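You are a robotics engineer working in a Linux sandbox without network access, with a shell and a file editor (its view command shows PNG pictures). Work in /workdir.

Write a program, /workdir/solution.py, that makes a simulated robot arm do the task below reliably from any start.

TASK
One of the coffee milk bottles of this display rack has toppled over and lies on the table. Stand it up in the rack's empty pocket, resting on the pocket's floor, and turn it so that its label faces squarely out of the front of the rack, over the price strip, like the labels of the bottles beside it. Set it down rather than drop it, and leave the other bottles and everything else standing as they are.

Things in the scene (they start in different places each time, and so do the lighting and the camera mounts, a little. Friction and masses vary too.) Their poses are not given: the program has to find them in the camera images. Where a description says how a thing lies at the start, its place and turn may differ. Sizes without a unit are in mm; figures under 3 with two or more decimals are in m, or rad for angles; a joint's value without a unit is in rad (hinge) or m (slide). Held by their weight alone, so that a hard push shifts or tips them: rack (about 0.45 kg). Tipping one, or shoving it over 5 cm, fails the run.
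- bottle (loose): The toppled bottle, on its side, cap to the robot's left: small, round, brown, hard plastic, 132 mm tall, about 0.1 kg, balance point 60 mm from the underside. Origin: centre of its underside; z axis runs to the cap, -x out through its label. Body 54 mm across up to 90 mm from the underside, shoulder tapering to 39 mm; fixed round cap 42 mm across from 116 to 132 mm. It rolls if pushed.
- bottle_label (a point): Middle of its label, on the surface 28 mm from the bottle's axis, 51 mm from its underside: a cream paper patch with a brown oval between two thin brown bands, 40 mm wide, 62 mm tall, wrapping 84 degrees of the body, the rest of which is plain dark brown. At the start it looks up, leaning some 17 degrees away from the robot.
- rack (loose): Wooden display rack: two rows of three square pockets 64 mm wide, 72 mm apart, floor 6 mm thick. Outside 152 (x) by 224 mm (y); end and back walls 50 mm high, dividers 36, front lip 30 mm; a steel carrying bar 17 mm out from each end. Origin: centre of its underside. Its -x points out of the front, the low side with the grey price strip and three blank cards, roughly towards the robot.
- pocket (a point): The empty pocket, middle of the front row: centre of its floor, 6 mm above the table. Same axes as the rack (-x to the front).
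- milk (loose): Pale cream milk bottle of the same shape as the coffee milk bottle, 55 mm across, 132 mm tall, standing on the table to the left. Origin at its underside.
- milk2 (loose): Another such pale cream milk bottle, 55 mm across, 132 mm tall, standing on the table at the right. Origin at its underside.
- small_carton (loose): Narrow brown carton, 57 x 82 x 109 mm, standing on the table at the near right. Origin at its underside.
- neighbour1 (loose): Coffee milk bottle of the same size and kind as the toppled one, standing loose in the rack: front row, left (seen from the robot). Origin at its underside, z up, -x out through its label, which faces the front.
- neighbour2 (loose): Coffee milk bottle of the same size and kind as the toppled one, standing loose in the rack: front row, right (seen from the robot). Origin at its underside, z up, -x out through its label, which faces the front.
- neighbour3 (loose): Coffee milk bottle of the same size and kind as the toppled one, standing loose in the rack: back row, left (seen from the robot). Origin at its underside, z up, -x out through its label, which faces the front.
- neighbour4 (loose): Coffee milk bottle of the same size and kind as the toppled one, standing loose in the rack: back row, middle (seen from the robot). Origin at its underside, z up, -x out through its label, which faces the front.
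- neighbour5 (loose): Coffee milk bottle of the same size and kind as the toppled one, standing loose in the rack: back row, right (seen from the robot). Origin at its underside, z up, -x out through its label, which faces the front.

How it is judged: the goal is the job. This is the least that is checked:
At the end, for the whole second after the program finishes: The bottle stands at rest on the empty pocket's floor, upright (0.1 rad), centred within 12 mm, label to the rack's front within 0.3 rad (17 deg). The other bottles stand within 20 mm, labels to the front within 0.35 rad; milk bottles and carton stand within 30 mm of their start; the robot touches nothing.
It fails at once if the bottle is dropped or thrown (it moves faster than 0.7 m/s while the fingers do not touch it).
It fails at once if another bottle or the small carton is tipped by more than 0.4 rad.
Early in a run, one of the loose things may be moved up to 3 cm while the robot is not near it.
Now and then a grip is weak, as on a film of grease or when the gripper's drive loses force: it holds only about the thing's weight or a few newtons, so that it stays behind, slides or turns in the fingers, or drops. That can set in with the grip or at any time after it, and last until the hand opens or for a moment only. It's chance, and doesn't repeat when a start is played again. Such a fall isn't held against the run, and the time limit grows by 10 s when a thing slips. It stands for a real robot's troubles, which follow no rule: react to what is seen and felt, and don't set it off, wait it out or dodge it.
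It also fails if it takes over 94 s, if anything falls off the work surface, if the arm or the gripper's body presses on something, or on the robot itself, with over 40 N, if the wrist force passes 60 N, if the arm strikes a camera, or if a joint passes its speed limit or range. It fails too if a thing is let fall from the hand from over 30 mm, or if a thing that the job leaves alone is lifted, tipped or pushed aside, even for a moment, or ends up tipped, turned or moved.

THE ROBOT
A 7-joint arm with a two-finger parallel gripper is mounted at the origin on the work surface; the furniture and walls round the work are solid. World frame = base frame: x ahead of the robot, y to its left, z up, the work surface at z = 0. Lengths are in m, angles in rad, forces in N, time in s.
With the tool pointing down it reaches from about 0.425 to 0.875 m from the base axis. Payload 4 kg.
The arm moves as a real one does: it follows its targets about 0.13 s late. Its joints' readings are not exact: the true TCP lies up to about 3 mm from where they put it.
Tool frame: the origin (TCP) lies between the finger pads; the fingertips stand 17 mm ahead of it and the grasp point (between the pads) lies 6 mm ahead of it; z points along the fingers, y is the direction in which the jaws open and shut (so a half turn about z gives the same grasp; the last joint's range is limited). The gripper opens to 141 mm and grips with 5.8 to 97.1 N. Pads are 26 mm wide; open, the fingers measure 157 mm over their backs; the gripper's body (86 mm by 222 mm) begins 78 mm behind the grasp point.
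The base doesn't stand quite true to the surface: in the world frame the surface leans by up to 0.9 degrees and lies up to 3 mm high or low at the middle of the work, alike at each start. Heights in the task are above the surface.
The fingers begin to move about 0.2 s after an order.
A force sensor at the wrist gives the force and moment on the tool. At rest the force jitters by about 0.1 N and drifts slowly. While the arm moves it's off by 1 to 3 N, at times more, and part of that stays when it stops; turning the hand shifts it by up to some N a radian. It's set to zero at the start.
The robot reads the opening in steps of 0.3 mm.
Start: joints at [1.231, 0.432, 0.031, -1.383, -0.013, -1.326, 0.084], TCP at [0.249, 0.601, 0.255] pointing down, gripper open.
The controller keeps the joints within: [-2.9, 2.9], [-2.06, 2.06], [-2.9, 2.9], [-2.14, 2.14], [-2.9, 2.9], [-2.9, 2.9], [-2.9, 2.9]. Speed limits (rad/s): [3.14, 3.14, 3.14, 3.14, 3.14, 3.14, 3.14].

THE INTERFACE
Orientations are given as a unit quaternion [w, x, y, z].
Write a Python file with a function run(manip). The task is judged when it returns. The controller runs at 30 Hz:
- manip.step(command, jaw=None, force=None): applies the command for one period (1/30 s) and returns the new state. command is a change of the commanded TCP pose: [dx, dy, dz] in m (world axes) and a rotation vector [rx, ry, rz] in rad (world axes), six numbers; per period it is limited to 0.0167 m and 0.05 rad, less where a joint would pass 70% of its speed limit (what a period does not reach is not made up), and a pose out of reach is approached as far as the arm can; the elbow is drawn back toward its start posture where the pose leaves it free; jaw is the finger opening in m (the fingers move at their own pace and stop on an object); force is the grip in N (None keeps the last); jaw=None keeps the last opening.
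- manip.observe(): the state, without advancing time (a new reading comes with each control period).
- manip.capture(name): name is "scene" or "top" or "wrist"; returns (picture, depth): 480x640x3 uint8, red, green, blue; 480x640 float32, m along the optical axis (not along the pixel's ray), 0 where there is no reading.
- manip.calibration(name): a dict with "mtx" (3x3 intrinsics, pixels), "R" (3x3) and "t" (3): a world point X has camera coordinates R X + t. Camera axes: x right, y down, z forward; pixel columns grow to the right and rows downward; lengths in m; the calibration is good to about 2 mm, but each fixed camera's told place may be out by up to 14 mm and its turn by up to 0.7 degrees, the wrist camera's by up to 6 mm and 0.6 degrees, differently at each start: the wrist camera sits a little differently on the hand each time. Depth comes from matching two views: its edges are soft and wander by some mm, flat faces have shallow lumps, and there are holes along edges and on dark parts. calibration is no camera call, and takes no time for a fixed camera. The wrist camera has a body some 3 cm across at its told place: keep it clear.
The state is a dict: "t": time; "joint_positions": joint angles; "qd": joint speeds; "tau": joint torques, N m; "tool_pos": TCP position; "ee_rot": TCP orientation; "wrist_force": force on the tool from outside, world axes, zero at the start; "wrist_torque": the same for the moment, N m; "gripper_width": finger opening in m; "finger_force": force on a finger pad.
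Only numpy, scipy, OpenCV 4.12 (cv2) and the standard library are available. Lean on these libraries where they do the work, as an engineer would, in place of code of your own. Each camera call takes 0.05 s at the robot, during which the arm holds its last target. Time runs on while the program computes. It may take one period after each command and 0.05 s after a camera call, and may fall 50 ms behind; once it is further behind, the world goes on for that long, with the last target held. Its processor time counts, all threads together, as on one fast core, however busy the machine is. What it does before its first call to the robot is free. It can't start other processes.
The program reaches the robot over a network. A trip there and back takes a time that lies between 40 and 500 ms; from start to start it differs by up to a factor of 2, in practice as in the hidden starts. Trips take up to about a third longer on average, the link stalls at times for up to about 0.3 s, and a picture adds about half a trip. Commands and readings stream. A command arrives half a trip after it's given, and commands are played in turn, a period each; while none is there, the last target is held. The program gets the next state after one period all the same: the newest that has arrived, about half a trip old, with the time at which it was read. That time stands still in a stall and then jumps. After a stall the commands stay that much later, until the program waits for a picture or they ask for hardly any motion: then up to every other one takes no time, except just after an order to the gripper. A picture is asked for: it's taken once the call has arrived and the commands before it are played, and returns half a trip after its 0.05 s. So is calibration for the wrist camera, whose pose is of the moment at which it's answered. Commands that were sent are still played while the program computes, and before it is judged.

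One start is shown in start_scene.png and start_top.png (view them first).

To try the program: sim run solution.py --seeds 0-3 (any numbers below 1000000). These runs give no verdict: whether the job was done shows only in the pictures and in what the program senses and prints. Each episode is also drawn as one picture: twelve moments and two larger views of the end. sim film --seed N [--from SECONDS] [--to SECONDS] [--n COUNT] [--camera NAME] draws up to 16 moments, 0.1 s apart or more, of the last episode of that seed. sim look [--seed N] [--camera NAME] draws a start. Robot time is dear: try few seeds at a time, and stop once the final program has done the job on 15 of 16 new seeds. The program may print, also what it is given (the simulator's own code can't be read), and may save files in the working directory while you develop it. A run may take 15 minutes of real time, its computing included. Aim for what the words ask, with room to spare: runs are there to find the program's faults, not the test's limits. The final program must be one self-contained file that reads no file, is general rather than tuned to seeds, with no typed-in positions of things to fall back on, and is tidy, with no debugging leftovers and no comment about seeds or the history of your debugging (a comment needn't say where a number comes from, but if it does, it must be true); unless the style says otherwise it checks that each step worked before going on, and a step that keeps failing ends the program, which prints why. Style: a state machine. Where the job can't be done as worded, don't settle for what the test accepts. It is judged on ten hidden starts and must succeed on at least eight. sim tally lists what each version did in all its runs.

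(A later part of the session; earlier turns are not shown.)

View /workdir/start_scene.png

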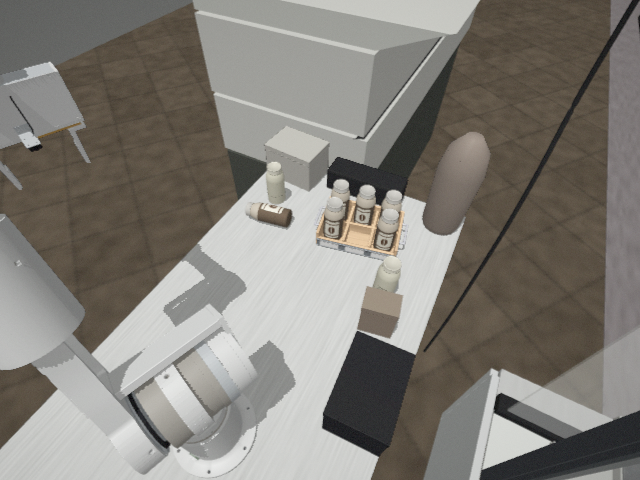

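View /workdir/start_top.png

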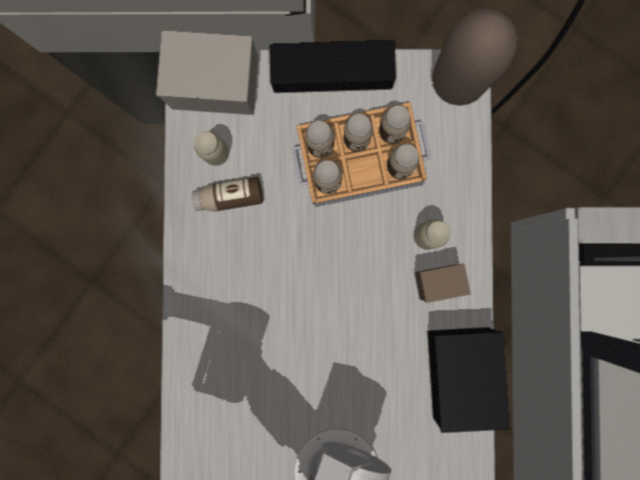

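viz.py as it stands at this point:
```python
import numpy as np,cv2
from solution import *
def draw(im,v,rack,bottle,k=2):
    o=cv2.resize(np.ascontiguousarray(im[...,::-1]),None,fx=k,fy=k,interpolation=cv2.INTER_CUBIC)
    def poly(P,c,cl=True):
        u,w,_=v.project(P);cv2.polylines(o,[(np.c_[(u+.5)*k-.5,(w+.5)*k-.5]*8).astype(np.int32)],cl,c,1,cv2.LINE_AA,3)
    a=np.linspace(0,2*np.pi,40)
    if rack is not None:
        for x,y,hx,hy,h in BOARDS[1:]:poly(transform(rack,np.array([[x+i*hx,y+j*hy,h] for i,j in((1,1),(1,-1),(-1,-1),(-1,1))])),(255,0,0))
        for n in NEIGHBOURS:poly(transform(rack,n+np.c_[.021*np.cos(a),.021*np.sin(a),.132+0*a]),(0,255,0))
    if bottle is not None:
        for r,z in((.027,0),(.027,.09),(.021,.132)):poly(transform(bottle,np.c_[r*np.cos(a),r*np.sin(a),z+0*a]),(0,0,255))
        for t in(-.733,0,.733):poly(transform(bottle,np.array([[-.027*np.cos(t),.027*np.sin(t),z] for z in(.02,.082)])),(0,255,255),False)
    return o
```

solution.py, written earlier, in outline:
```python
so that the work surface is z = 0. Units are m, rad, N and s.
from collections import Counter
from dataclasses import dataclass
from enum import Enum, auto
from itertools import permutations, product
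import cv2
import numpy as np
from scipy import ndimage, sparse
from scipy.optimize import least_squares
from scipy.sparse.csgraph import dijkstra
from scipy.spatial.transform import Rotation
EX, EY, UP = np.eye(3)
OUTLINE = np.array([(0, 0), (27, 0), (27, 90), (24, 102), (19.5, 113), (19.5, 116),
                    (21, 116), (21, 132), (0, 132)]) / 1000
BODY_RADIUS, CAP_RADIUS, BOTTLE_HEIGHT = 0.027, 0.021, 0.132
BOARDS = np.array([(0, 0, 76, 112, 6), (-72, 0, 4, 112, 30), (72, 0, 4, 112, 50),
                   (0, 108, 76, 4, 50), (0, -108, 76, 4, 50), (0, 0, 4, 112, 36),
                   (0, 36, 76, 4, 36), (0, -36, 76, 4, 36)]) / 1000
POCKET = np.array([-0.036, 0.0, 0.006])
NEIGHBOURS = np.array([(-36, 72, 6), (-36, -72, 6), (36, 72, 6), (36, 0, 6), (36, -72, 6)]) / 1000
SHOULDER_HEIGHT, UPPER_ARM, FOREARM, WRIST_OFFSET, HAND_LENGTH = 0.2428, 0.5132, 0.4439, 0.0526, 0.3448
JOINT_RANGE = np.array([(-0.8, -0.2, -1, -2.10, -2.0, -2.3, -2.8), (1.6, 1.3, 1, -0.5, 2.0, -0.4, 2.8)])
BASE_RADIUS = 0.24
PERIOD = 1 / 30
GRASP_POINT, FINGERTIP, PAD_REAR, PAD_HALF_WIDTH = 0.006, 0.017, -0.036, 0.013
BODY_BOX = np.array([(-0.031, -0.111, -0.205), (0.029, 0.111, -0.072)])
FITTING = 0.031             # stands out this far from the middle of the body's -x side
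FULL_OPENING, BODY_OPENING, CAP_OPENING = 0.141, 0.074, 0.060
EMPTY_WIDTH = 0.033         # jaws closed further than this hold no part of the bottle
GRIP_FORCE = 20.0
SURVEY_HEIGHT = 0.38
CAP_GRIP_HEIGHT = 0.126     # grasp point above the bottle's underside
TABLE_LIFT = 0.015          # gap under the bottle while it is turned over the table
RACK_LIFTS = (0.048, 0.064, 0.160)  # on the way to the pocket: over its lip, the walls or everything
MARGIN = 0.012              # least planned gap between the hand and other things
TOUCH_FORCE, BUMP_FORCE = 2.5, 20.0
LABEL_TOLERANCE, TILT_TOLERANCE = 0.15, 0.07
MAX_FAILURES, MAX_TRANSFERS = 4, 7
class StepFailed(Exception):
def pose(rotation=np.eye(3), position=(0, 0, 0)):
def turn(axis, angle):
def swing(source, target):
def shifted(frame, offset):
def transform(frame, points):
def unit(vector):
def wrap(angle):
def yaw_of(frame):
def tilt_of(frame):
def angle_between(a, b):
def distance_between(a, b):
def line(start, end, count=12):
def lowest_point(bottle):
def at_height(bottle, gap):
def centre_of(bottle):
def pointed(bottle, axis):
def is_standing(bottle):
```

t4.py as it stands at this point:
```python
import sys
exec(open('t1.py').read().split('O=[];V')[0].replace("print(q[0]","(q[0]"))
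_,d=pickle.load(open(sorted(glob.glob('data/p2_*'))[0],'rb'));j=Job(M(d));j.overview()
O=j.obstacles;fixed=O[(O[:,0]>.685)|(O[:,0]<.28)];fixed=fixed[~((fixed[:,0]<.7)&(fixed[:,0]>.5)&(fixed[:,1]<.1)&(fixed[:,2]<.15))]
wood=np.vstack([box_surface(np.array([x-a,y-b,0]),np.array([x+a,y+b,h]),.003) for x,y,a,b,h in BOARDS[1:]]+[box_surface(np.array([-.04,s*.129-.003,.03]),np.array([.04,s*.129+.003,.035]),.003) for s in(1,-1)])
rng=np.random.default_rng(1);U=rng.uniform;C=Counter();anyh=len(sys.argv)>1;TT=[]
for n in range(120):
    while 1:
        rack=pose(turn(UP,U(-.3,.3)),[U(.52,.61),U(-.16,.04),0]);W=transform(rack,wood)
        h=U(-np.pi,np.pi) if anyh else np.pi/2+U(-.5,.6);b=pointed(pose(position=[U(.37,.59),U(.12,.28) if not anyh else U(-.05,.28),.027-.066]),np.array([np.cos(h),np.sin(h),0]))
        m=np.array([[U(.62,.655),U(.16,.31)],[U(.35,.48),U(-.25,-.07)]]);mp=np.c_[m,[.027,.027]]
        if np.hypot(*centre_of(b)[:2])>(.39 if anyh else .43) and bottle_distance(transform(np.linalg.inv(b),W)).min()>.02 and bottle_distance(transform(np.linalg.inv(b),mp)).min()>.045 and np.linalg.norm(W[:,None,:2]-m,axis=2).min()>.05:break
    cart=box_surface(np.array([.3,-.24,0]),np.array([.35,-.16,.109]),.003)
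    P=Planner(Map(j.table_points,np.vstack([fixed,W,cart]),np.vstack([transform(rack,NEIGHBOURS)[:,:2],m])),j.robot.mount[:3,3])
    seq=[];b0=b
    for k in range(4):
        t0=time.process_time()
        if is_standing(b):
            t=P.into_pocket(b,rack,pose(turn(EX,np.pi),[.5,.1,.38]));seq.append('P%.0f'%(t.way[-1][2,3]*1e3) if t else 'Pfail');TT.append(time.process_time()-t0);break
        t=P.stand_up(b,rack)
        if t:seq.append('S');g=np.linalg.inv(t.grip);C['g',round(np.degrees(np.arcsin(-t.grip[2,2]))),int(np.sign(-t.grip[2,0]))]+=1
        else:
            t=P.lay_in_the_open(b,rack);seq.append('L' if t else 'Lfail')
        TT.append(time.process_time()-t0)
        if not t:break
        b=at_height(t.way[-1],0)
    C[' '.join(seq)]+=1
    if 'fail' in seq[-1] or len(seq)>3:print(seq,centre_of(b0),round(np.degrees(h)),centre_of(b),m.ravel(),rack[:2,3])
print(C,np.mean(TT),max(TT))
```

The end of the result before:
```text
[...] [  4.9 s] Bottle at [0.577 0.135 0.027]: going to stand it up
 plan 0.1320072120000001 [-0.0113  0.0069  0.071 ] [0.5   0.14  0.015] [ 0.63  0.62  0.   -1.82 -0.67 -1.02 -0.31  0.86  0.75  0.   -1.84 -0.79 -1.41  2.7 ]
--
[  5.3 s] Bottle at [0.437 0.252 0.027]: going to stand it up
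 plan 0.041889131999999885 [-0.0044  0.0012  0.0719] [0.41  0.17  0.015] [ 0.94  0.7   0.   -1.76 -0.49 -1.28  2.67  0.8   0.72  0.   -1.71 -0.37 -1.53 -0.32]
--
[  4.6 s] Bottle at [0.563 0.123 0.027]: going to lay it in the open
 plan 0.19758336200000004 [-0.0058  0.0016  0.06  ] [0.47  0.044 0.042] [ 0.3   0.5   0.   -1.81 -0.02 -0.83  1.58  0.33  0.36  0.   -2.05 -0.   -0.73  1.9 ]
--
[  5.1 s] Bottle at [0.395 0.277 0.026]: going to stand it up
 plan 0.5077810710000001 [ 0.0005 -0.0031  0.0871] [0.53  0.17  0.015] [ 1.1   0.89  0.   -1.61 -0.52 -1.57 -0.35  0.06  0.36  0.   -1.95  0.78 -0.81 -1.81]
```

```bash
cd /workdir; cat >> t4.py <<'E'
E
python3 - <<'E'
s=open('t4.py').read()
s=s.replace("print(C,np","""    if seq==['Lfail'] and not anyh:
        for spec in [(h,a,r,sd) for h in(.045,.03) for a in(0,-20,-35,-48) for r in (0,15,-15) for sd in(1,-1)]:
            g=P.body_grip(b,*spec);T=(b@g)[None];H=P.hands[BODY_OPENING]
            pts=transform(T,H[:,:3])[0];pts[:,2]-=H[:,3];r=P.world.room(pts-.008*UP)-H[:,3];k=r.argmin()
            if spec[0]==.03:print('  ',spec,reachable(T),joints_for(T)[0,[3,6]].round(2),r[k].round(3),H[k,:3],pts[k],pts[:,2].min().round(3))
print(C,np""")
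open('t4b.py','w').write(s)
E
python3 t4b.py | head -26
```

```text
['Lfail'] [0.5799 0.2474 0.027 ] 122 [0.5799 0.2474 0.027 ] [ 0.6435  0.2868  0.472  -0.2459] [ 0.5683 -0.0698]
   (0.03, 0, 0, 1) [ True] [-1.66  1.45] 0.0 [ 0.029 -0.111 -0.091] [0.7085 0.2504 0.124 ] 0.016
   (0.03, 0, 0, -1) [ True] [-1.66 -1.69] 0.0 [ 0.029   0.0555 -0.11  ] [0.6308 0.2706 0.143 ] 0.016
   (0.03, 0, 15, 1) [ True] [-1.4   1.48] 0.0 [-0.011 -0.111 -0.11 ] [0.7105 0.2987 0.1132] 0.007
   (0.03, 0, 15, -1) [ True] [-1.4  -1.67] 0.0 [ 0.029  0.037 -0.11 ] [0.6402 0.2764 0.1324] 0.007
   (0.03, 0, -15, 1) [ True] [-1.89  1.36] 0.0 [-0.031 -0.111 -0.072] [0.6559 0.2885 0.134 ] 0.007
   (0.03, 0, -15, -1) [ True] [-1.89 -1.78] 0.0 [ 0.029  0.074 -0.072] [0.6266 0.268  0.1244] 0.007
   (0.03, -20, 0, 1) [ True] [-1.52  1.05] 0.0 [-0.011 -0.111 -0.091] [0.7053 0.2557 0.1219] 0.012
   (0.03, -20, 0, -1) [ True] [-1.52 -2.09] 0.0 [-0.0452  0.074  -0.11  ] [0.7049 0.1858 0.1206] 0.012
   (0.03, -20, 15, 1) [ True] [-1.28  1.25] -0.002 [ 0.      0.     -0.3448] [0.7359 0.1605 0.237 ] 0.007
   (0.03, -20, 15, -1) [ True] [-1.28 -1.89] -0.002 [ 0.      0.     -0.3448] [0.7359 0.1605 0.237 ] 0.007
   (0.03, -20, -15, 1) [ True] [-1.73  0.75] 0.0 [ 0.029 -0.111 -0.072] [0.7029 0.2177 0.1235] 0.007
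   (0.03, -20, -15, -1) [ True] [-1.73 -2.39] 0.0 [-0.031  0.111 -0.072] [0.7041 0.2162 0.1228] 0.007
   (0.03, -35, 0, 1) [ True] [-1.42  0.87] 0.0 [-0.031 -0.111 -0.091] [0.7092 0.2494 0.1242] 0.011
   (0.03, -35, 0, -1) [ True] [-1.42 -2.27] 0.0 [-0.0452  0.074  -0.11  ] [0.7162 0.1676 0.0961] 0.011
   (0.03, -35, 15, 1) [ True] [-1.2   1.13] -0.033 [ 0.      0.     -0.3448] [0.7697 0.0858 0.1977] 0.007
   (0.03, -35, 15, -1) [ True] [-1.2  -2.01] -0.033 [ 0.      0.     -0.3448] [0.7697 0.0858 0.1977] 0.007
   (0.03, -35, -15, 1) [ True] [-1.6   0.55] 0.0 [ 0.009 -0.111 -0.072] [0.7026 0.2197 0.1206] 0.007
   (0.03, -35, -15, -1) [ True] [-1.6  -2.59] 0.0 [-0.031 -0.111 -0.186] [0.5462 0.0251 0.1412] 0.007
   (0.03, -48, 0, 1) [ True] [-1.32  0.77] -0.023 [ 0.      0.     -0.3448] [ 0.7358 -0.005   0.1467] 0.01
   (0.03, -48, 0, -1) [ True] [-1.32 -2.37] -0.023 [ 0.      0.     -0.3448] [ 0.7358 -0.005   0.1467] 0.01
   (0.03, -48, 15, 1) [ True] [-1.14  1.06] -0.045 [ 0.      0.     -0.3448] [0.7894 0.0281 0.1474] 0.007
   (0.03, -48, 15, -1) [ True] [-1.14 -2.08] -0.045 [ 0.      0.     -0.3448] [0.7894 0.0281 0.1474] 0.007
   (0.03, -48, -15, 1) [ True] [-1.47  0.47] -0.067 [ 0.      0.     -0.3448] [ 0.6821 -0.0382  0.1474] 0.007
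   (0.03, -48, -15, -1) [ True] [-1.47 -2.68] -0.067 [ 0.      0.     -0.3448] [ 0.6821 -0.0382  0.1474] 0.007
['Lfail'] [0.5701 0.2559 0.027 ] 120 [0.5701 0.2559 0.027 ] [ 0.6299  0.3039  0.376  -0.1777] [ 0.5345 -0.0426]
```

```bash
cd /workdir; cat > dev_tail.py <<'E'

# ---- development wrapper
import pickle, traceback, time as _t
def run(manip):
    rec={'calls':[], 'looks':[], 'steps':[]}
    class P:
        def __getattr__(s,n): return getattr(manip,n)
        def step(s,c,**k):
            st=manip.step(c,**k); rec['steps'].append((cur[0],np.array(c),k,st)); return st
        def capture(s,n):
            r=manip.capture(n); last[:]=[n,r[0],r[1].astype(np.float32)]; return r
    cur=['']; last=[]
    job=Job(P())
    look=job.robot.look
    def look2(name='wrist'):
        v=look(name); rec['looks'].append(dict(state=cur[0],name=name,im=last[1],depth=last[2],view=v,tool=job.robot.tool,width=job.robot.width,t=job.robot.state['t'])); return v
    job.robot.look=look2
    def wrapstate(n):
        f=getattr(job,n)
        def g():
            cur[0]=n; k=len(rec['looks'])
            try: return f()
            finally:
                for l in rec['looks'][k:]: l.update(rack=job.rack,bottle=job.bottle,others=None if job.others is None else job.others.copy(),held=job.held)
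                r=job.robot; line_.append(f"{n}:{r.state['t']:.1f}")
                rec['calls'].append((n,r.state['t'],r.tool,job.bottle,job.rack,job.held,job.gap,r.width,r.state['finger_force'],r.state['joint_positions']))
        setattr(job,n,g)
    line_=[]
    for s in State:
        if s is not State.DONE: wrapstate(s.name.lower())
    try: job.run()
    except Exception: print(traceback.format_exc())
    print(' '.join(line_))
    for l in rec['looks']:
        v=l.pop('view'); l['camera']=v.camera; l['optics']=v.optics
    tag=int(rec['looks'][0]['im'].sum())%100000; print('tag',tag)
    pickle.dump(rec,open(f'data/run_{tag}.pkl','wb'))
E
cat > go.sh <<'E'
cat solution.py dev_tail.py > dev.py; sim run dev.py --seeds $1
E
cat > show.py <<'E'
import sys,pickle,numpy as np,cv2
from solution import *
from viz import draw
np.set_printoptions(precision=4,suppress=True,linewidth=190)
rec=pickle.load(open(f'data/run_{sys.argv[1]}.pkl','rb'))
O=[]
for l in rec['looks']:
    v=View(l['im'],l['depth'],l['optics'],l['camera']);o=draw(l['im'],v,l.get('rack'),l.get('bottle'),1);cv2.putText(o,f"{l['state']} {l['t']:.1f}",(5,470),0,.8,(0,255,255),2);O.append(o)
O=O[1:]
if len(sys.argv)>2:O=O[int(sys.argv[2]):][:12]
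while len(O)%3:O.append(O[0]*0)
cv2.imwrite('m.png',np.vstack([np.hstack(O[i:i+3]) for i in range(0,len(O),3)]))
for n,t,tool,b,rack,held,gap,w,ff,q in rec['calls']:
    print(f'{n:9}{t:5.1f}',tool[:3,3],'b',b[:3,3],b[:3,2],'lab',round(float(np.degrees(yaw_of(b))),1),'rack',rack[:3,3],round(float(np.degrees(yaw_of(rack))),1),'gap',gap and round(gap,4),round(w,4),round(ff,1),q[[3,6]].round(2))
E
sh go.sh 2
```

```text
seed 2: ran (41.84 s, 1.68 s of it while the program computed)
  peaks (forces smoothed over 0.04 s; joint_speed as a share of its limit): {'wrist_N': 13.35, 'joint_speed': 0.49}
  printed:
    [  4.0 s] Bottle at [0.398 0.267 0.026]: going to stand it up
    [ 22.7 s] Bottle at [0.41  0.166 0.063]: going to put it in the pocket
    [ 39.6 s] In the pocket: 3.5 mm off centre, tilt 0.4 deg, label 0.5 deg off
    [ 39.6 s] Done: the bottle stands in the pocket with its label to the front.
    overview:4.0 plan:4.0 approach:7.4 grasp:9.9 lift:11.5 carry:14.7 align:15.9 set_down:18.5 release:20.1 survey:22.7 plan:22.7 approach:25.0 grasp:27.2 lift:28.7 carry:30.6 align:32.3 set_down:36.0 release:37.2 survey:39.6
    tag 71585
seed 2 drawn, picture: /workdir/pics/film_8_2.png
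1 run
```

View /workdir/pics/film_8_2.png

```bash
cd /workdir; python3 show.py 71585; cat > sd.py <<'E'
import sys,pickle,numpy as np
rec=pickle.load(open(f'data/run_{sys.argv[1]}.pkl','rb'));z=0
S=rec['steps']
for i,(n,c,k,s) in enumerate(S):
    z+=c[2]
    if n==sys.argv[2] and i%int(sys.argv[3])==0:print(round(s['t'],2),round(z*1e3,1),np.round(s['tool_pos']*1e3,1),np.round(s['wrist_force'],1),round(s['gripper_width'],4),round(s['finger_force'],1))
E
python3 sd.py 71585 set_down 3
```

View /workdir/m.png

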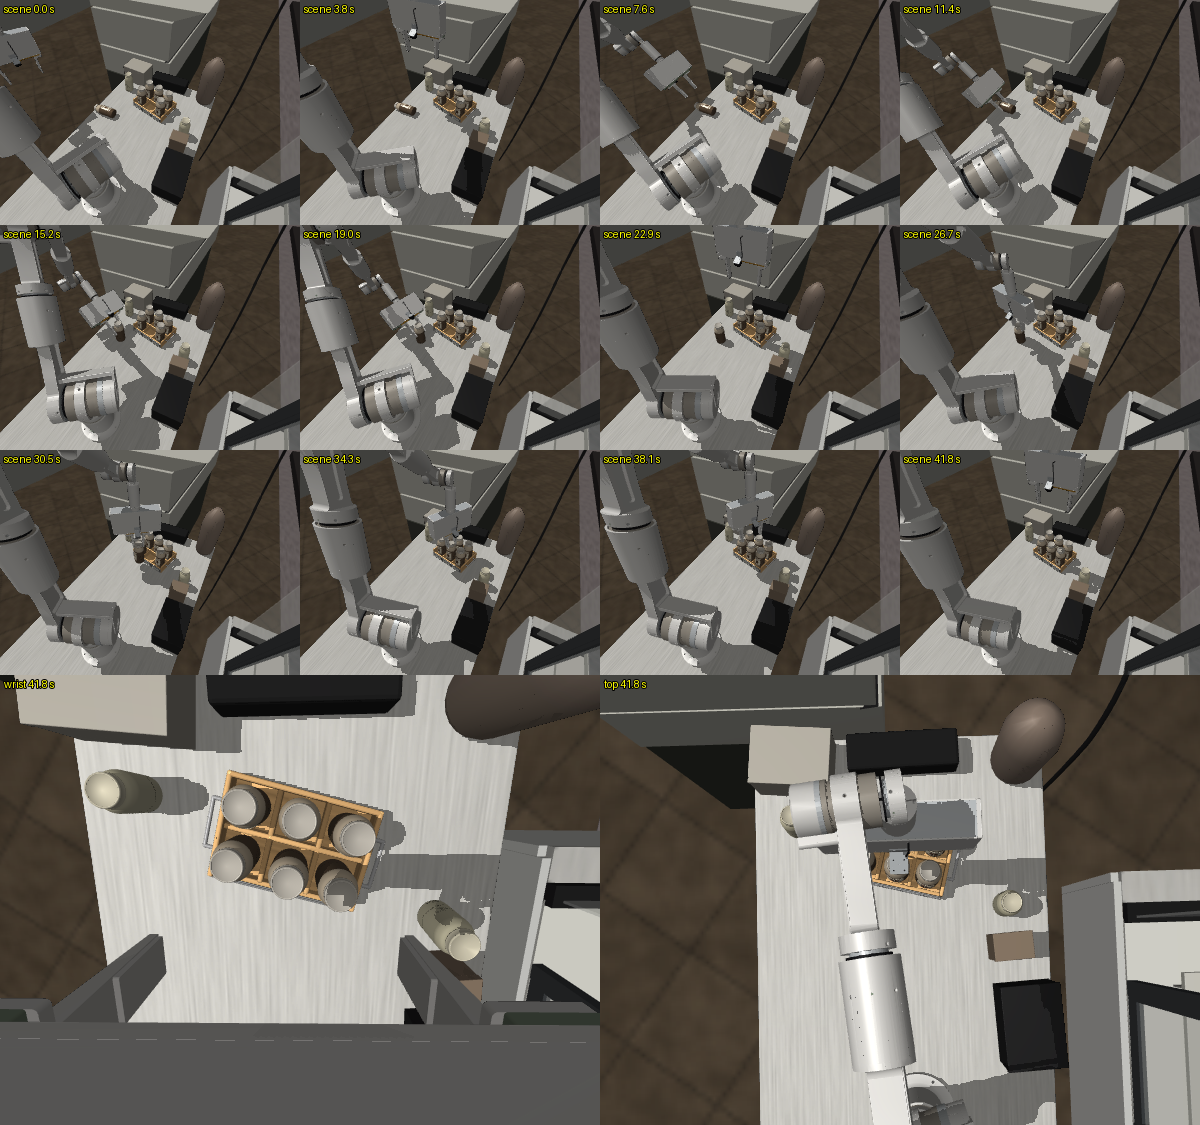

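```text
overview   4.0 [0.4864 0.147  0.3849] b [0.3999 0.2011 0.0277] [-0.0262  0.9995 -0.0201] lab -174.1 rack [ 0.5646  0.0097 -0.0004] -15.1 gap None 0.1404 0.0 [-1.47  0.36]
plan       4.0 [0.4864 0.147  0.3849] b [0.3999 0.2011 0.0277] [-0.0262  0.9995 -0.0201] lab -174.1 rack [ 0.5646  0.0097 -0.0004] -15.1 gap None 0.1404 0.0 [-1.47  0.36]
approach   7.4 [0.3964 0.3523 0.14  ] b [0.3978 0.2087 0.0288] [-0.0347  0.9993 -0.0132] lab -175.5 rack [ 0.5646  0.0097 -0.0004] -15.1 gap None 0.074 0.0 [-1.45  2.57]
grasp      9.9 [0.3942 0.2815 0.0329] b [0.3978 0.2087 0.0288] [-0.0347  0.9993 -0.0132] lab -175.5 rack [ 0.5646  0.0097 -0.0004] -15.1 gap None 0.0534 20.0 [-1.69  2.64]
lift      11.5 [0.3937 0.2813 0.0486] b [0.3966 0.207  0.0451] [-0.0372  0.9993 -0.0048] lab -176.9 rack [ 0.5646  0.0097 -0.0004] -15.1 gap None 0.0534 20.0 [-1.7   2.66]
carry     14.7 [0.4121 0.1853 0.0963] b [0.3966 0.207  0.0451] [-0.0372  0.9993 -0.0048] lab -176.9 rack [ 0.5646  0.0097 -0.0004] -15.1 gap None 0.0534 20.0 [-1.75  0.07]
align     15.9 [0.4112 0.174  0.0894] b [0.4097 0.1701 0.0159] [0.0012 0.0007 1.    ] lab -88.0 rack [ 0.5646  0.0097 -0.0004] -15.1 gap 0.0161 0.0534 20.0 [-1.76 -0.22]
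set_down  18.5 [0.4116 0.1738 0.0754] b [0.4107 0.1702 0.0016] [-0.005   0.0009  1.    ] lab -88.3 rack [ 0.5646  0.0097 -0.0004] -15.1 gap 0.0161 0.0534 20.0 [-1.73 -0.3 ]
release   20.1 [0.4117 0.1742 0.1098] b [0.4107 0.1702 0.0016] [-0.005   0.0009  1.    ] lab -88.3 rack [ 0.5646  0.0097 -0.0004] -15.1 gap 0.0161 0.074 0.0 [-1.7  -0.35]
survey    22.7 [0.5211 0.0612 0.3802] b [ 0.4101  0.1647 -0.0025] [0.0023 0.0177 0.9998] lab -88.3 rack [ 0.5649  0.0165 -0.002 ] -14.0 gap 0.0161 0.1404 0.0 [-1.45  0.18]
plan      22.7 [0.5211 0.0612 0.3802] b [ 0.4101  0.1647 -0.0025] [0.0023 0.0177 0.9998] lab -88.3 rack [ 0.5649  0.0165 -0.002 ] -14.0 gap 0.0161 0.1404 0.0 [-1.45  0.18]
approach  25.0 [0.4117 0.1666 0.219 ] b [ 0.4125  0.1656 -0.0007] [-0. -0.  1.] lab -88.3 rack [0.5656 0.0159 0.0001] -14.6 gap 0.0161 0.0601 0.0 [-1.92  0.75]
grasp     27.2 [0.411  0.1668 0.1314] b [ 0.4125  0.1656 -0.0007] [-0. -0.  1.] lab -88.3 rack [0.5656 0.0159 0.0001] -14.6 gap 0.0161 0.0417 20.0 [-2.04  0.71]
lift      28.7 [0.4109 0.1667 0.1462] b [0.4127 0.1678 0.0148] [-0.0132 -0.0093  0.9999] lab -88.3 rack [0.5656 0.0159 0.0001] -14.6 gap 0.0161 0.0417 20.0 [-2.02  0.71]
carry     30.6 [0.4659 0.0506 0.1822] b [0.4127 0.1678 0.0148] [-0.0132 -0.0093  0.9999] lab -88.3 rack [0.5656 0.0159 0.0001] -14.6 gap 0.0161 0.0417 20.0 [-1.93 -0.48]
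align     32.3 [0.5298 0.0252 0.1795] b [0.53   0.0252 0.048 ] [-0.0033  0.0011  1.    ] lab -13.9 rack [ 0.5661  0.0199 -0.0006] -14.1 gap 0.0425 0.0417 20.0 [-1.8  -0.92]
set_down  36.0 [0.5312 0.0279 0.1361] b [0.5308 0.028  0.0046] [0.0015 0.0007 1.    ] lab -14.2 rack [ 0.5661  0.0199 -0.0006] -14.1 gap 0.0425 0.0417 20.0 [-1.85 -0.91]
release   37.2 [0.5278 0.0281 0.1417] b [0.5308 0.028  0.0046] [0.0015 0.0007 1.    ] lab -14.2 rack [ 0.5661  0.0199 -0.0006] -14.1 gap 0.0425 0.0601 0.0 [-1.84 -0.91]
survey    39.6 [0.5364 0.0203 0.3802] b [0.5321 0.0243 0.0042] [-0.0078  0.0004  1.    ] lab -14.2 rack [ 0.5667  0.0186 -0.0013] -14.7 gap 0.0425 0.1404 0.0 [-1.44  0.12]
15.97 -169.3 [410.1 174.8  86.8] [ 0.5  0.1 -1.2] 0.0534 20.0
16.02 -170.4 [410.1 174.8  86.8] [ 0.4  0.1 -1. ] 0.0534 20.0
16.2 -172.7 [410.  174.9  86.7] [ 0.4  0.2 -1.1] 0.0534 20.0
16.29 -175.4 [410.  174.9  86.7] [ 0.5  0.2 -1. ] 0.0534 20.0
16.38 -177.4 [410.  175.   86.4] [ 0.4 -0.  -0.8] 0.0534 20.0
16.47 -178.9 [410.  175.   85.8] [ 0.5 -0.2 -1.2] 0.0534 20.0
16.57 -179.9 [410.1 174.9  84.3] [ 0.6 -0.3 -1.1] 0.0534 20.0
16.7 -180.7 [410.1 174.9  81.2] [-0.1  0.  -1.3] 0.0534 20.0
16.79 -181.3 [410.1 174.9  79.2] [ 0.1 -0.3 -1.4] 0.0534 20.0
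16.79 -181.8 [410.1 174.9  79.2] [ 0.1 -0.3 -1.4] 0.0534 20.0
16.93 -182.3 [410.1 174.8  77.1] [ 0.2 -0.2 -0.8] 0.0534 20.0
17.09 -182.8 [410.2 174.8  75.3] [ 0.5  0.3 -1.4] 0.0534 20.0
17.13 -183.3 [410.1 174.9  75.2] [ 0.2  0.1 -1.5] 0.0534 20.0
17.3 -183.8 [410.2 174.8  74.4] [ 0.4  0.1 -1.2] 0.0534 20.0
17.4 -184.3 [410.2 174.8  73.9] [ 0.3  0.2 -1.3] 0.0534 20.0
17.5 -184.8 [410.2 174.8  73.4] [ 0.6 -0.1 -1.6] 0.0534 20.0
17.52 -185.3 [410.2 174.8  73.3] [ 0.3  0.1 -1.4] 0.0534 20.0
17.7 -185.8 [410.2 174.6  72.8] [0.1 0.3 1.1] 0.0534 20.0
17.79 -183.0 [410.2 174.5  72.8] [-0.3  0.8  3.8] 0.0534 20.0
17.84 -183.0 [410.3 174.5  72.8] [-0.4  1.2  5.6] 0.0534 20.0
17.98 -183.0 [410.3 174.5  72.7] [-0.4  1.   8.2] 0.0534 20.0
32.31 -75.9 [527.3  26.9 179.8] [ 0.3 -0.  -1.3] 0.0417 20.0
32.41 -76.6 [527.4  27.4 179.9] [ 0.1 -0.4 -1.2] 0.0417 20.0
32.48 -78.0 [527.8  28.  179.9] [-0.  -0.3 -1.1] 0.0417 20.0
32.61 -80.6 [528.8  29.3 179.8] [ 0.1 -0.5 -1.1] 0.0417 20.0
32.69 -83.6 [529.   29.7 179.8] [ 0.1 -0.4 -1.3] 0.0417 20.0
32.81 -86.6 [529.   30.1 179.5] [ 0.2 -0.3 -1.3] 0.0417 20.0
32.92 -89.6 [529.   30.2 179.1] [-0.5 -0.6 -1.2] 0.0417 20.0
33.0 -92.6 [529.6  30.3 178.4] [ 0.1 -0.2 -0.8] 0.0417 20.0
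33.12 -95.6 [531.2  30.5 175.3] [ 1.2 -0.2 -2.2] 0.0417 20.0
33.17 -98.6 [530.7  30.3 173.3] [ 0.4 -0.6 -1.2] 0.0417 20.0
33.27 -101.6 [530.1  30.1 170.1] [ 0.5 -0.6 -1.3] 0.0417 20.0
33.41 -104.6 [529.6  29.9 165.5] [ 0.2 -0.1 -1.4] 0.0417 20.0
33.5 -107.6 [529.5  29.8 162.7] [-0.1 -0.4 -0.4] 0.0417 20.0
33.58 -109.9 [529.4  29.8 160.1] [ 0.1 -0.1 -1.2] 0.0417 20.0
33.71 -111.6 [529.4  29.9 156.3] [ 0.1 -0.7 -0.9] 0.0417 20.0
33.78 -112.9 [529.4  29.9 154. ] [-0.7 -0.4 -1.2] 0.0417 20.0
33.88 -113.8 [529.4  29.9 151. ] [-0.5 -0.5 -1.3] 0.0417 20.0
33.99 -114.4 [529.4  29.8 147.9] [ 0.3 -0.9 -1.7] 0.0417 20.0
34.09 -115.0 [529.4  29.8 145.6] [ 0.6  0.1 -0.7] 0.0417 20.0
34.19 -115.5 [529.4  29.8 143.9] [ 0.4 -0.1 -1.1] 0.0417 20.0
34.29 -116.0 [529.5  29.8 142.7] [ 0.7 -0.5 -0.8] 0.0417 20.0
34.42 -116.5 [529.5  29.8 141.6] [-0.1  0.1 -1.1] 0.0417 20.0
34.47 -117.0 [529.5  29.8 141.2] [ 0.4 -0.3 -1.3] 0.0417 20.0
34.6 -117.5 [529.5  29.8 140.5] [ 0.1 -0.1 -1.2] 0.0417 20.0
34.67 -118.0 [529.5  29.8 140.1] [ 0.3 -0.3 -1.3] 0.0417 20.0
34.8 -118.5 [529.5  29.8 139.5] [ 0.5 -0.5 -1.1] 0.0417 20.0
34.91 -119.0 [529.5  29.8 139. ] [ 0.1 -0.3 -1.4] 0.0417 20.0
34.98 -119.5 [529.5  29.8 138.6] [ 0.  -0.  -1.3] 0.0417 20.0
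35.11 -120.0 [529.5  29.8 138. ] [ 0.2 -0.4 -1.4] 0.0417 20.0
35.21 -120.5 [529.5  29.8 137.5] [ 0.3 -0.3 -1.3] 0.0417 20.0
35.27 -121.0 [529.5  29.8 137.2] [ 0.4 -0.5 -1. ] 0.0417 20.0
35.42 -121.5 [529.5  29.7 136.8] [-0.1 -0.5  1.4] 0.0417 20.0
35.5 -118.8 [529.4  29.5 136.7] [ 0.1 -0.7  3.4] 0.0417 20.0
35.58 -118.8 [529.3  29.4 136.6] [-0.5 -1.   6.3] 0.0417 20.0
35.72 -118.8 [529.4  29.3 136.6] [-1.3 -0.8 10.6] 0.0417 20.0
```

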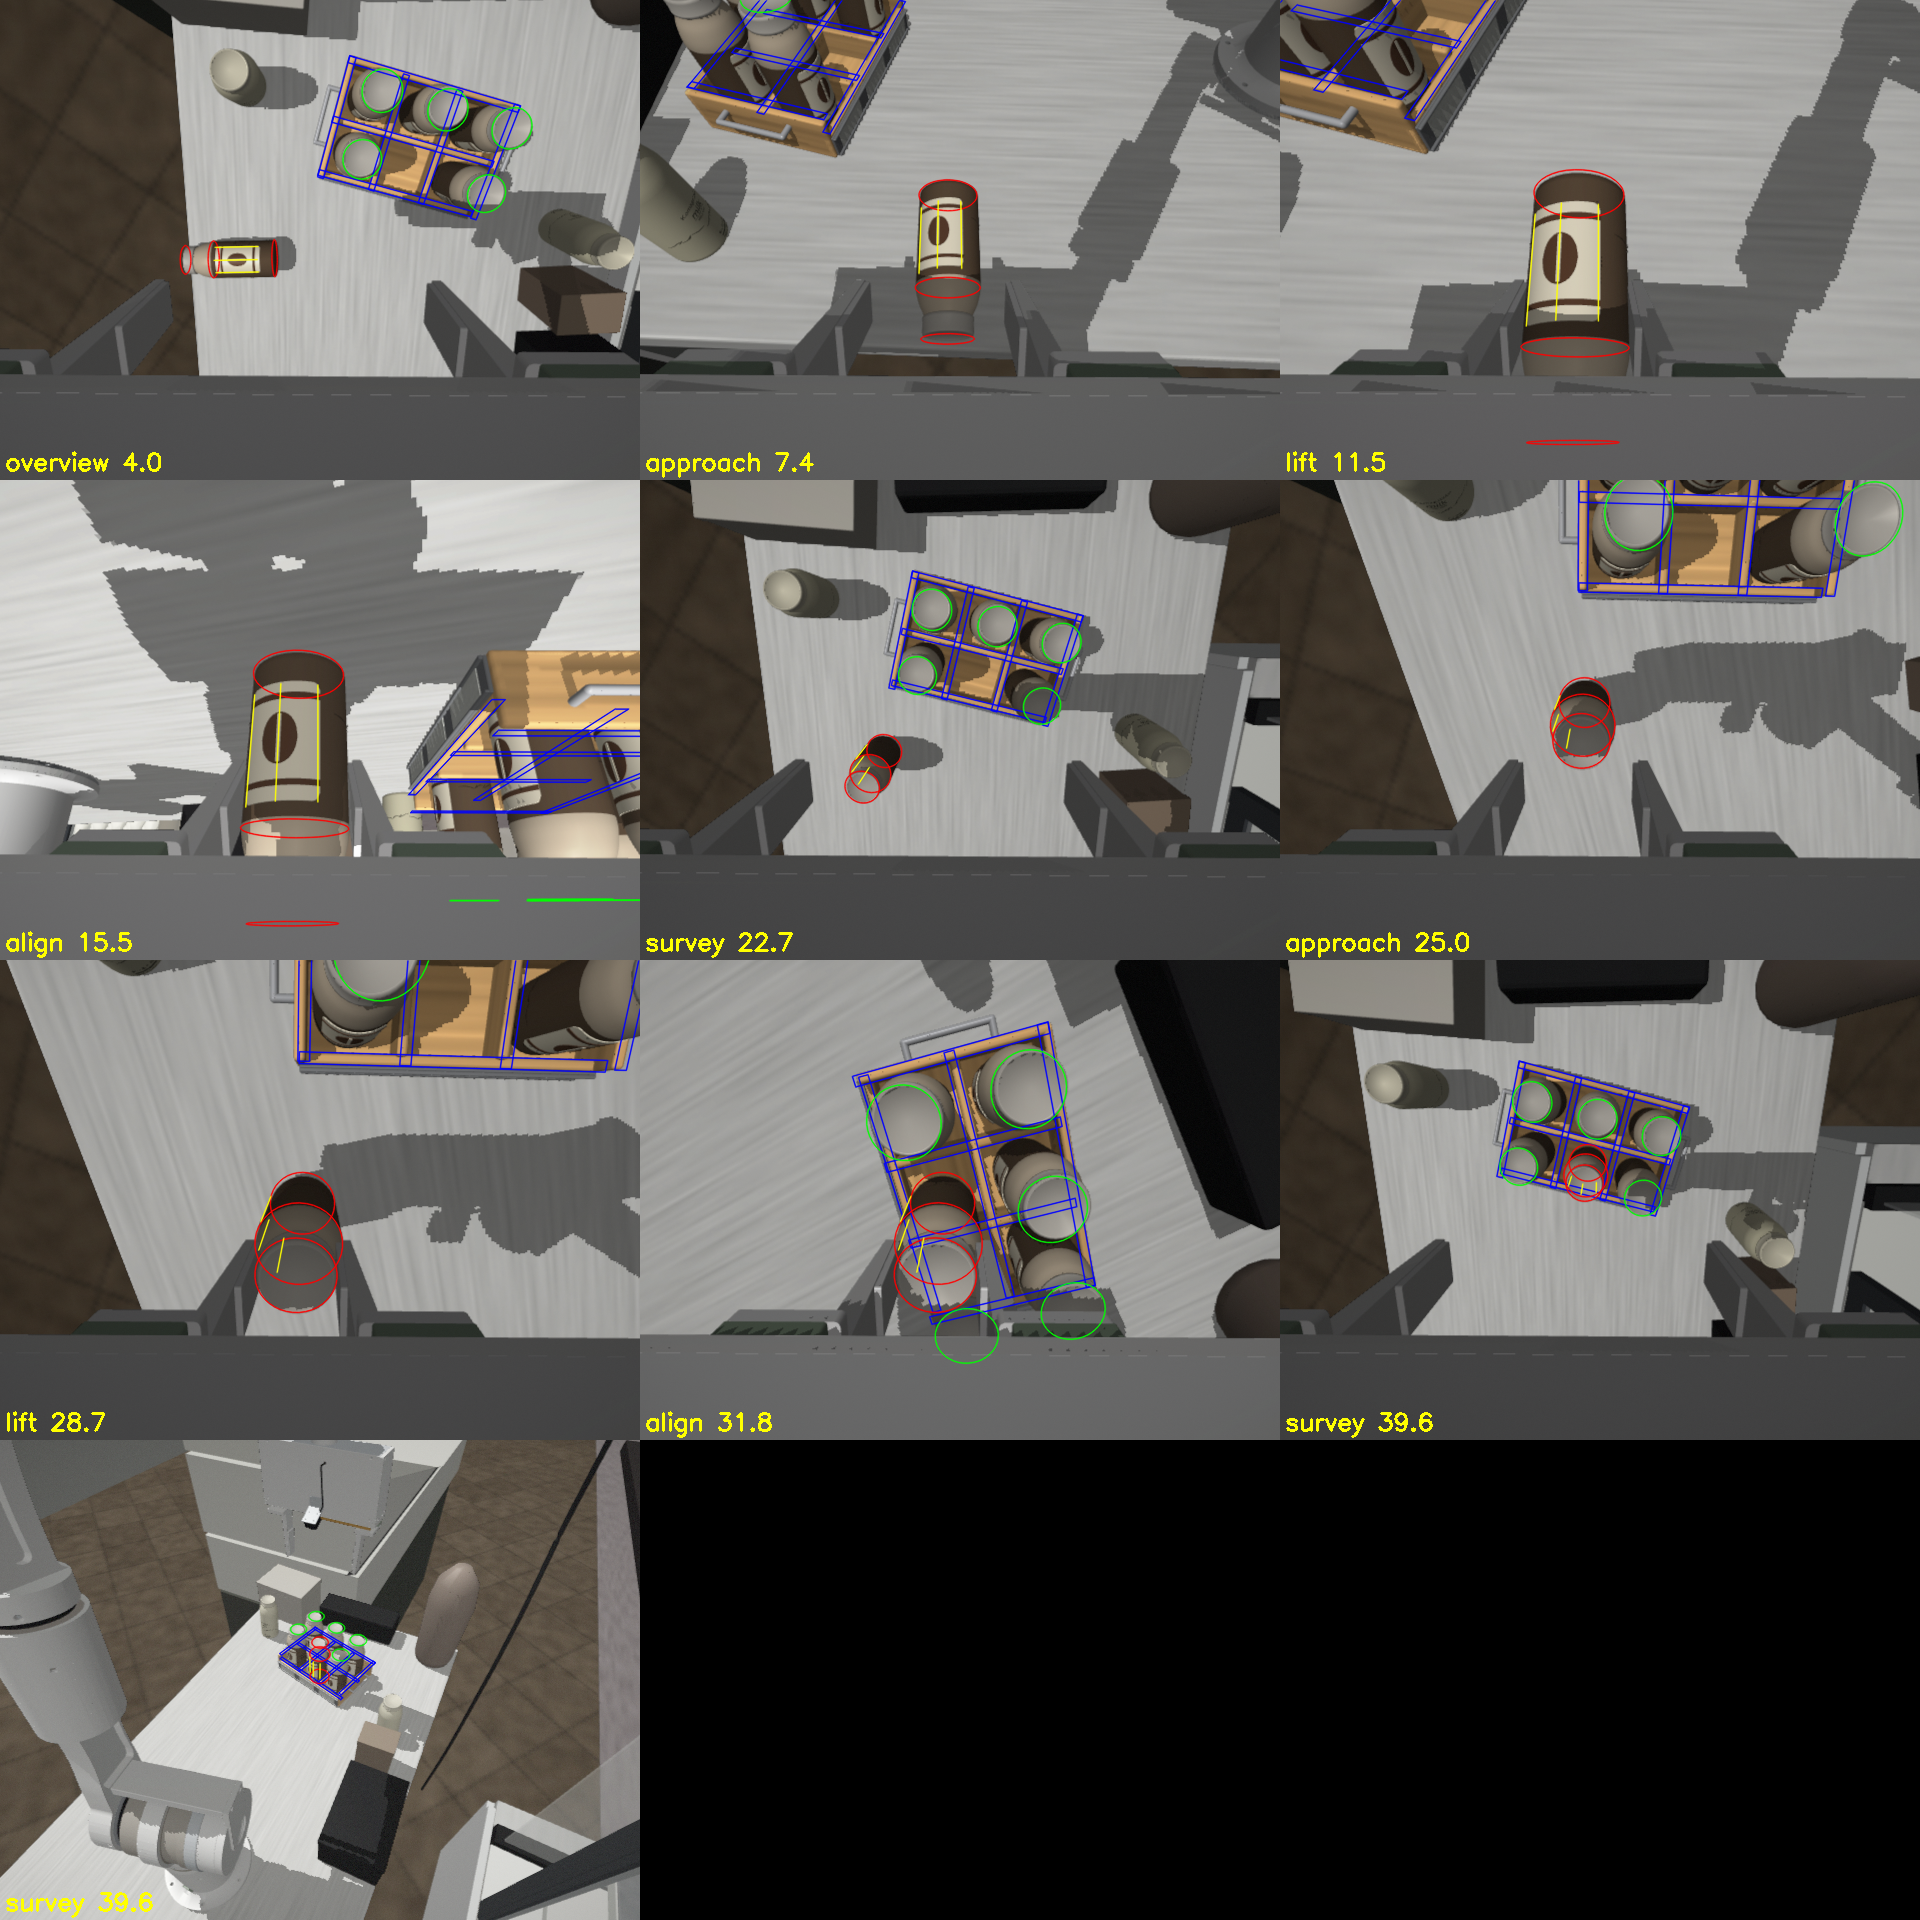

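```bash
cd /workdir; cat > a5.py <<'E'
import sys,pickle,numpy as np
np.set_printoptions(precision=1,suppress=True,linewidth=190)
rec=pickle.load(open(f'data/run_{sys.argv[1]}.pkl','rb'));S=rec['steps'];t=np.array([s[3]['t'] for s in S])
for l in rec['looks']:
    if l['name']!='wrist':continue
    i=np.searchsorted(t,l['t']-1e-6);print(l['state'],l['t'],'last before',t[i-1],S[i-1][3]['tool_pos']*1e3,'after',[(round(t[k],2),S[k][3]['tool_pos']*1e3,(S[k][3]['qd']*100).round()) for k in (i,i+4) if k<len(S)])
E
python3 a5.py 71585; python3 - <<'E'
import pickle,glob,numpy as np
np.set_printoptions(precision=1,suppress=True,linewidth=190)
log,d=pickle.load(open(sorted(glob.glob('/workdir/data/p2_*'))[0],'rb'))
for l in log[70:]:print(round(l['t'],2),(l['tool_pos']-l['cp'])*1e3,l['qd']*100)
print(d['w1'][3]['t'],(d['w1'][3]['tool_pos']-l['cp'])*1e3,d['w1'][3]['qd']*100)
E
```

```text
overview 4.0167 last before 3.4917 [481.  151.2 384. ] after [(np.float64(4.53), array([480.4, 151.4, 383.6]), array([ 1.,  0., -0., -0.,  0.,  0.,  0.])), (np.float64(4.67), array([480.3, 151.8, 383.6]), array([ 0.,  0.,  0.,  0., -0., -0., -0.]))]
approach 7.3667 last before 6.725 [399.2 343.3 152.6] after [(np.float64(7.53), array([394.3, 353.9, 135.5]), array([ 0.,  0.,  0., -0., -0., -1.,  0.])), (np.float64(7.68), array([394. , 354. , 135.7]), array([ 1., -1., -0.,  0., -0., -0.,  0.]))]
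lift 11.4583 last before 10.8917 [392.8 281.2  41.6] after [(np.float64(11.53), array([393.1, 281.7,  44.7]), array([-0.,  0.,  0.,  0., -0.,  0.,  0.])), (np.float64(11.67), array([393.2, 282. ,  44.8]), array([-0., -0.,  0.,  0., -0., -0.,  0.]))]
align 15.5 last before 14.9583 [412.4 178.   90.1] after [(np.float64(15.6), array([409.9, 174.7,  86.9]), array([ 0.,  0., -1.,  0.,  0.,  0., -0.])), (np.float64(15.72), array([409.9, 174.8,  86.8]), array([-0.,  0., -0.,  0.,  0.,  0., -0.]))]
survey 22.7333 last before 22.0833 [508.4  70.5 367.9] after [(np.float64(22.98), array([515.5,  64.4, 379.7]), array([-0., -0.,  0., -0., -0.,  0., -0.])), (np.float64(23.13), array([515.4,  64.3, 379.7]), array([-0.,  0.,  0., -0., -0., -0., -0.]))]
approach 24.9667 last before 24.4333 [409.1 168.7 222.2] after [(np.float64(25.06), array([408.6, 169. , 216.4]), array([-1., -0.,  0.,  0.,  0., -2.,  0.])), (np.float64(25.19), array([408.1, 168.9, 216.4]), array([ 1.,  0., -0., -0., -0., -0.,  0.]))]
lift 28.675 last before 28.1833 [409.3 167.9 142. ] after [(np.float64(28.72), array([408.9, 168.1, 143.6]), array([ 0., -0.,  0.,  0., -0., -0.,  0.])), (np.float64(28.82), array([408.9, 168.1, 143.7]), array([-0., -0., -0., -0., -0., -0.,  0.]))]
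align 31.7917 last before 31.125 [511.8  30.1 182.4] after [(np.float64(31.91), array([527.3,  26.8, 179.9]), array([ 0.,  0.,  0.,  0., -0.,  0.,  0.])), (np.float64(32.03), array([527.3,  26.8, 179.9]), array([-0., -0., -0.,  0., -0., -0.,  0.]))]
survey 39.5833 last before 38.9 [534.5  24.6 359.4] after []
3.64 [-28.6  47.   -3.6] [-41.9  10.9  -6.5  18.4   4.6  -8.7  -2.4]
3.68 [-25.3  40.7  -2.6] [-40.2  10.6  -4.9  18.1   4.3  -8.3  -1.9]
3.72 [-22.8  35.9  -1.9] [-38.6  10.3  -3.7  17.6   4.   -8.   -1.5]
3.73 [-21.7  33.8  -1.6] [-37.7  10.1  -3.1  17.1   3.8  -7.7  -1.2]
3.77 [-18.2  27.2  -0.6] [-35.6   9.6  -1.6  16.3   3.2  -7.2  -0.8]
3.81 [-15.5  22.1   0.2] [-33.6   8.9  -0.5  15.3   2.9  -6.7  -0.4]
3.84 [-13.1  17.4   0.9] [-31.4   8.2   0.2  14.1   2.7  -6.2   0. ]
3.88 [-10.8  13.    1.5] [-29.1   7.5  -0.1  13.1   2.3  -5.7   0. ]
3.91 [-8.8  8.8  2.1] [-26.9   7.4  -0.2  12.8   1.   -6.2  -0.1]
3.94 [-6.9  5.   2.7] [-24.5   6.9   1.9  11.8  -0.2  -5.3   0.1]
3.98 [-4.8  1.3  3.3] [-20.7   5.8   5.5  10.    0.2  -4.3   0.1]
4.02 [-3.3 -0.5  3.6] [-17.8   4.9   7.6   8.    0.2  -3.4   0. ]
4.05 [-2.2 -1.7  3.7] [-15.1   3.5   9.    5.9  -0.   -2.5   1. ]
4.08 [-1.4 -2.2  3.8] [-12.5   2.2  10.    3.9   0.1  -2.    2.3]
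4.12 [-0.9 -2.3  3.8] [-10.4   0.9  10.9   2.3   0.1  -1.5   2.5]
4.17 [-0.4 -1.8  3.7] [-8.3 -0.1 11.4  0.7 -1.2 -0.9  2.6]
4.19 [-0.2 -1.5  3.6] [-7.8  0.  11.3  0.5 -2.8 -1.   2.6]
4.22 [-0.1 -1.3  3.5] [-7.7  0.1 11.2 -0.1 -3.6 -0.3  2.6]
4.25 [ 0.2 -1.2  3.3] [-7.5  0.  10.9 -0.1 -3.9 -0.3  2.6]
4.27 [ 0.3 -1.1  3.2] [-7.3 -0.1 10.8  0.1 -4.  -0.1  2.6]
4.9 [ 1.1 -1.2  3.7] [-0.2 -0.4  0.  -0.6 -0.  -0.1 -0. ]
```

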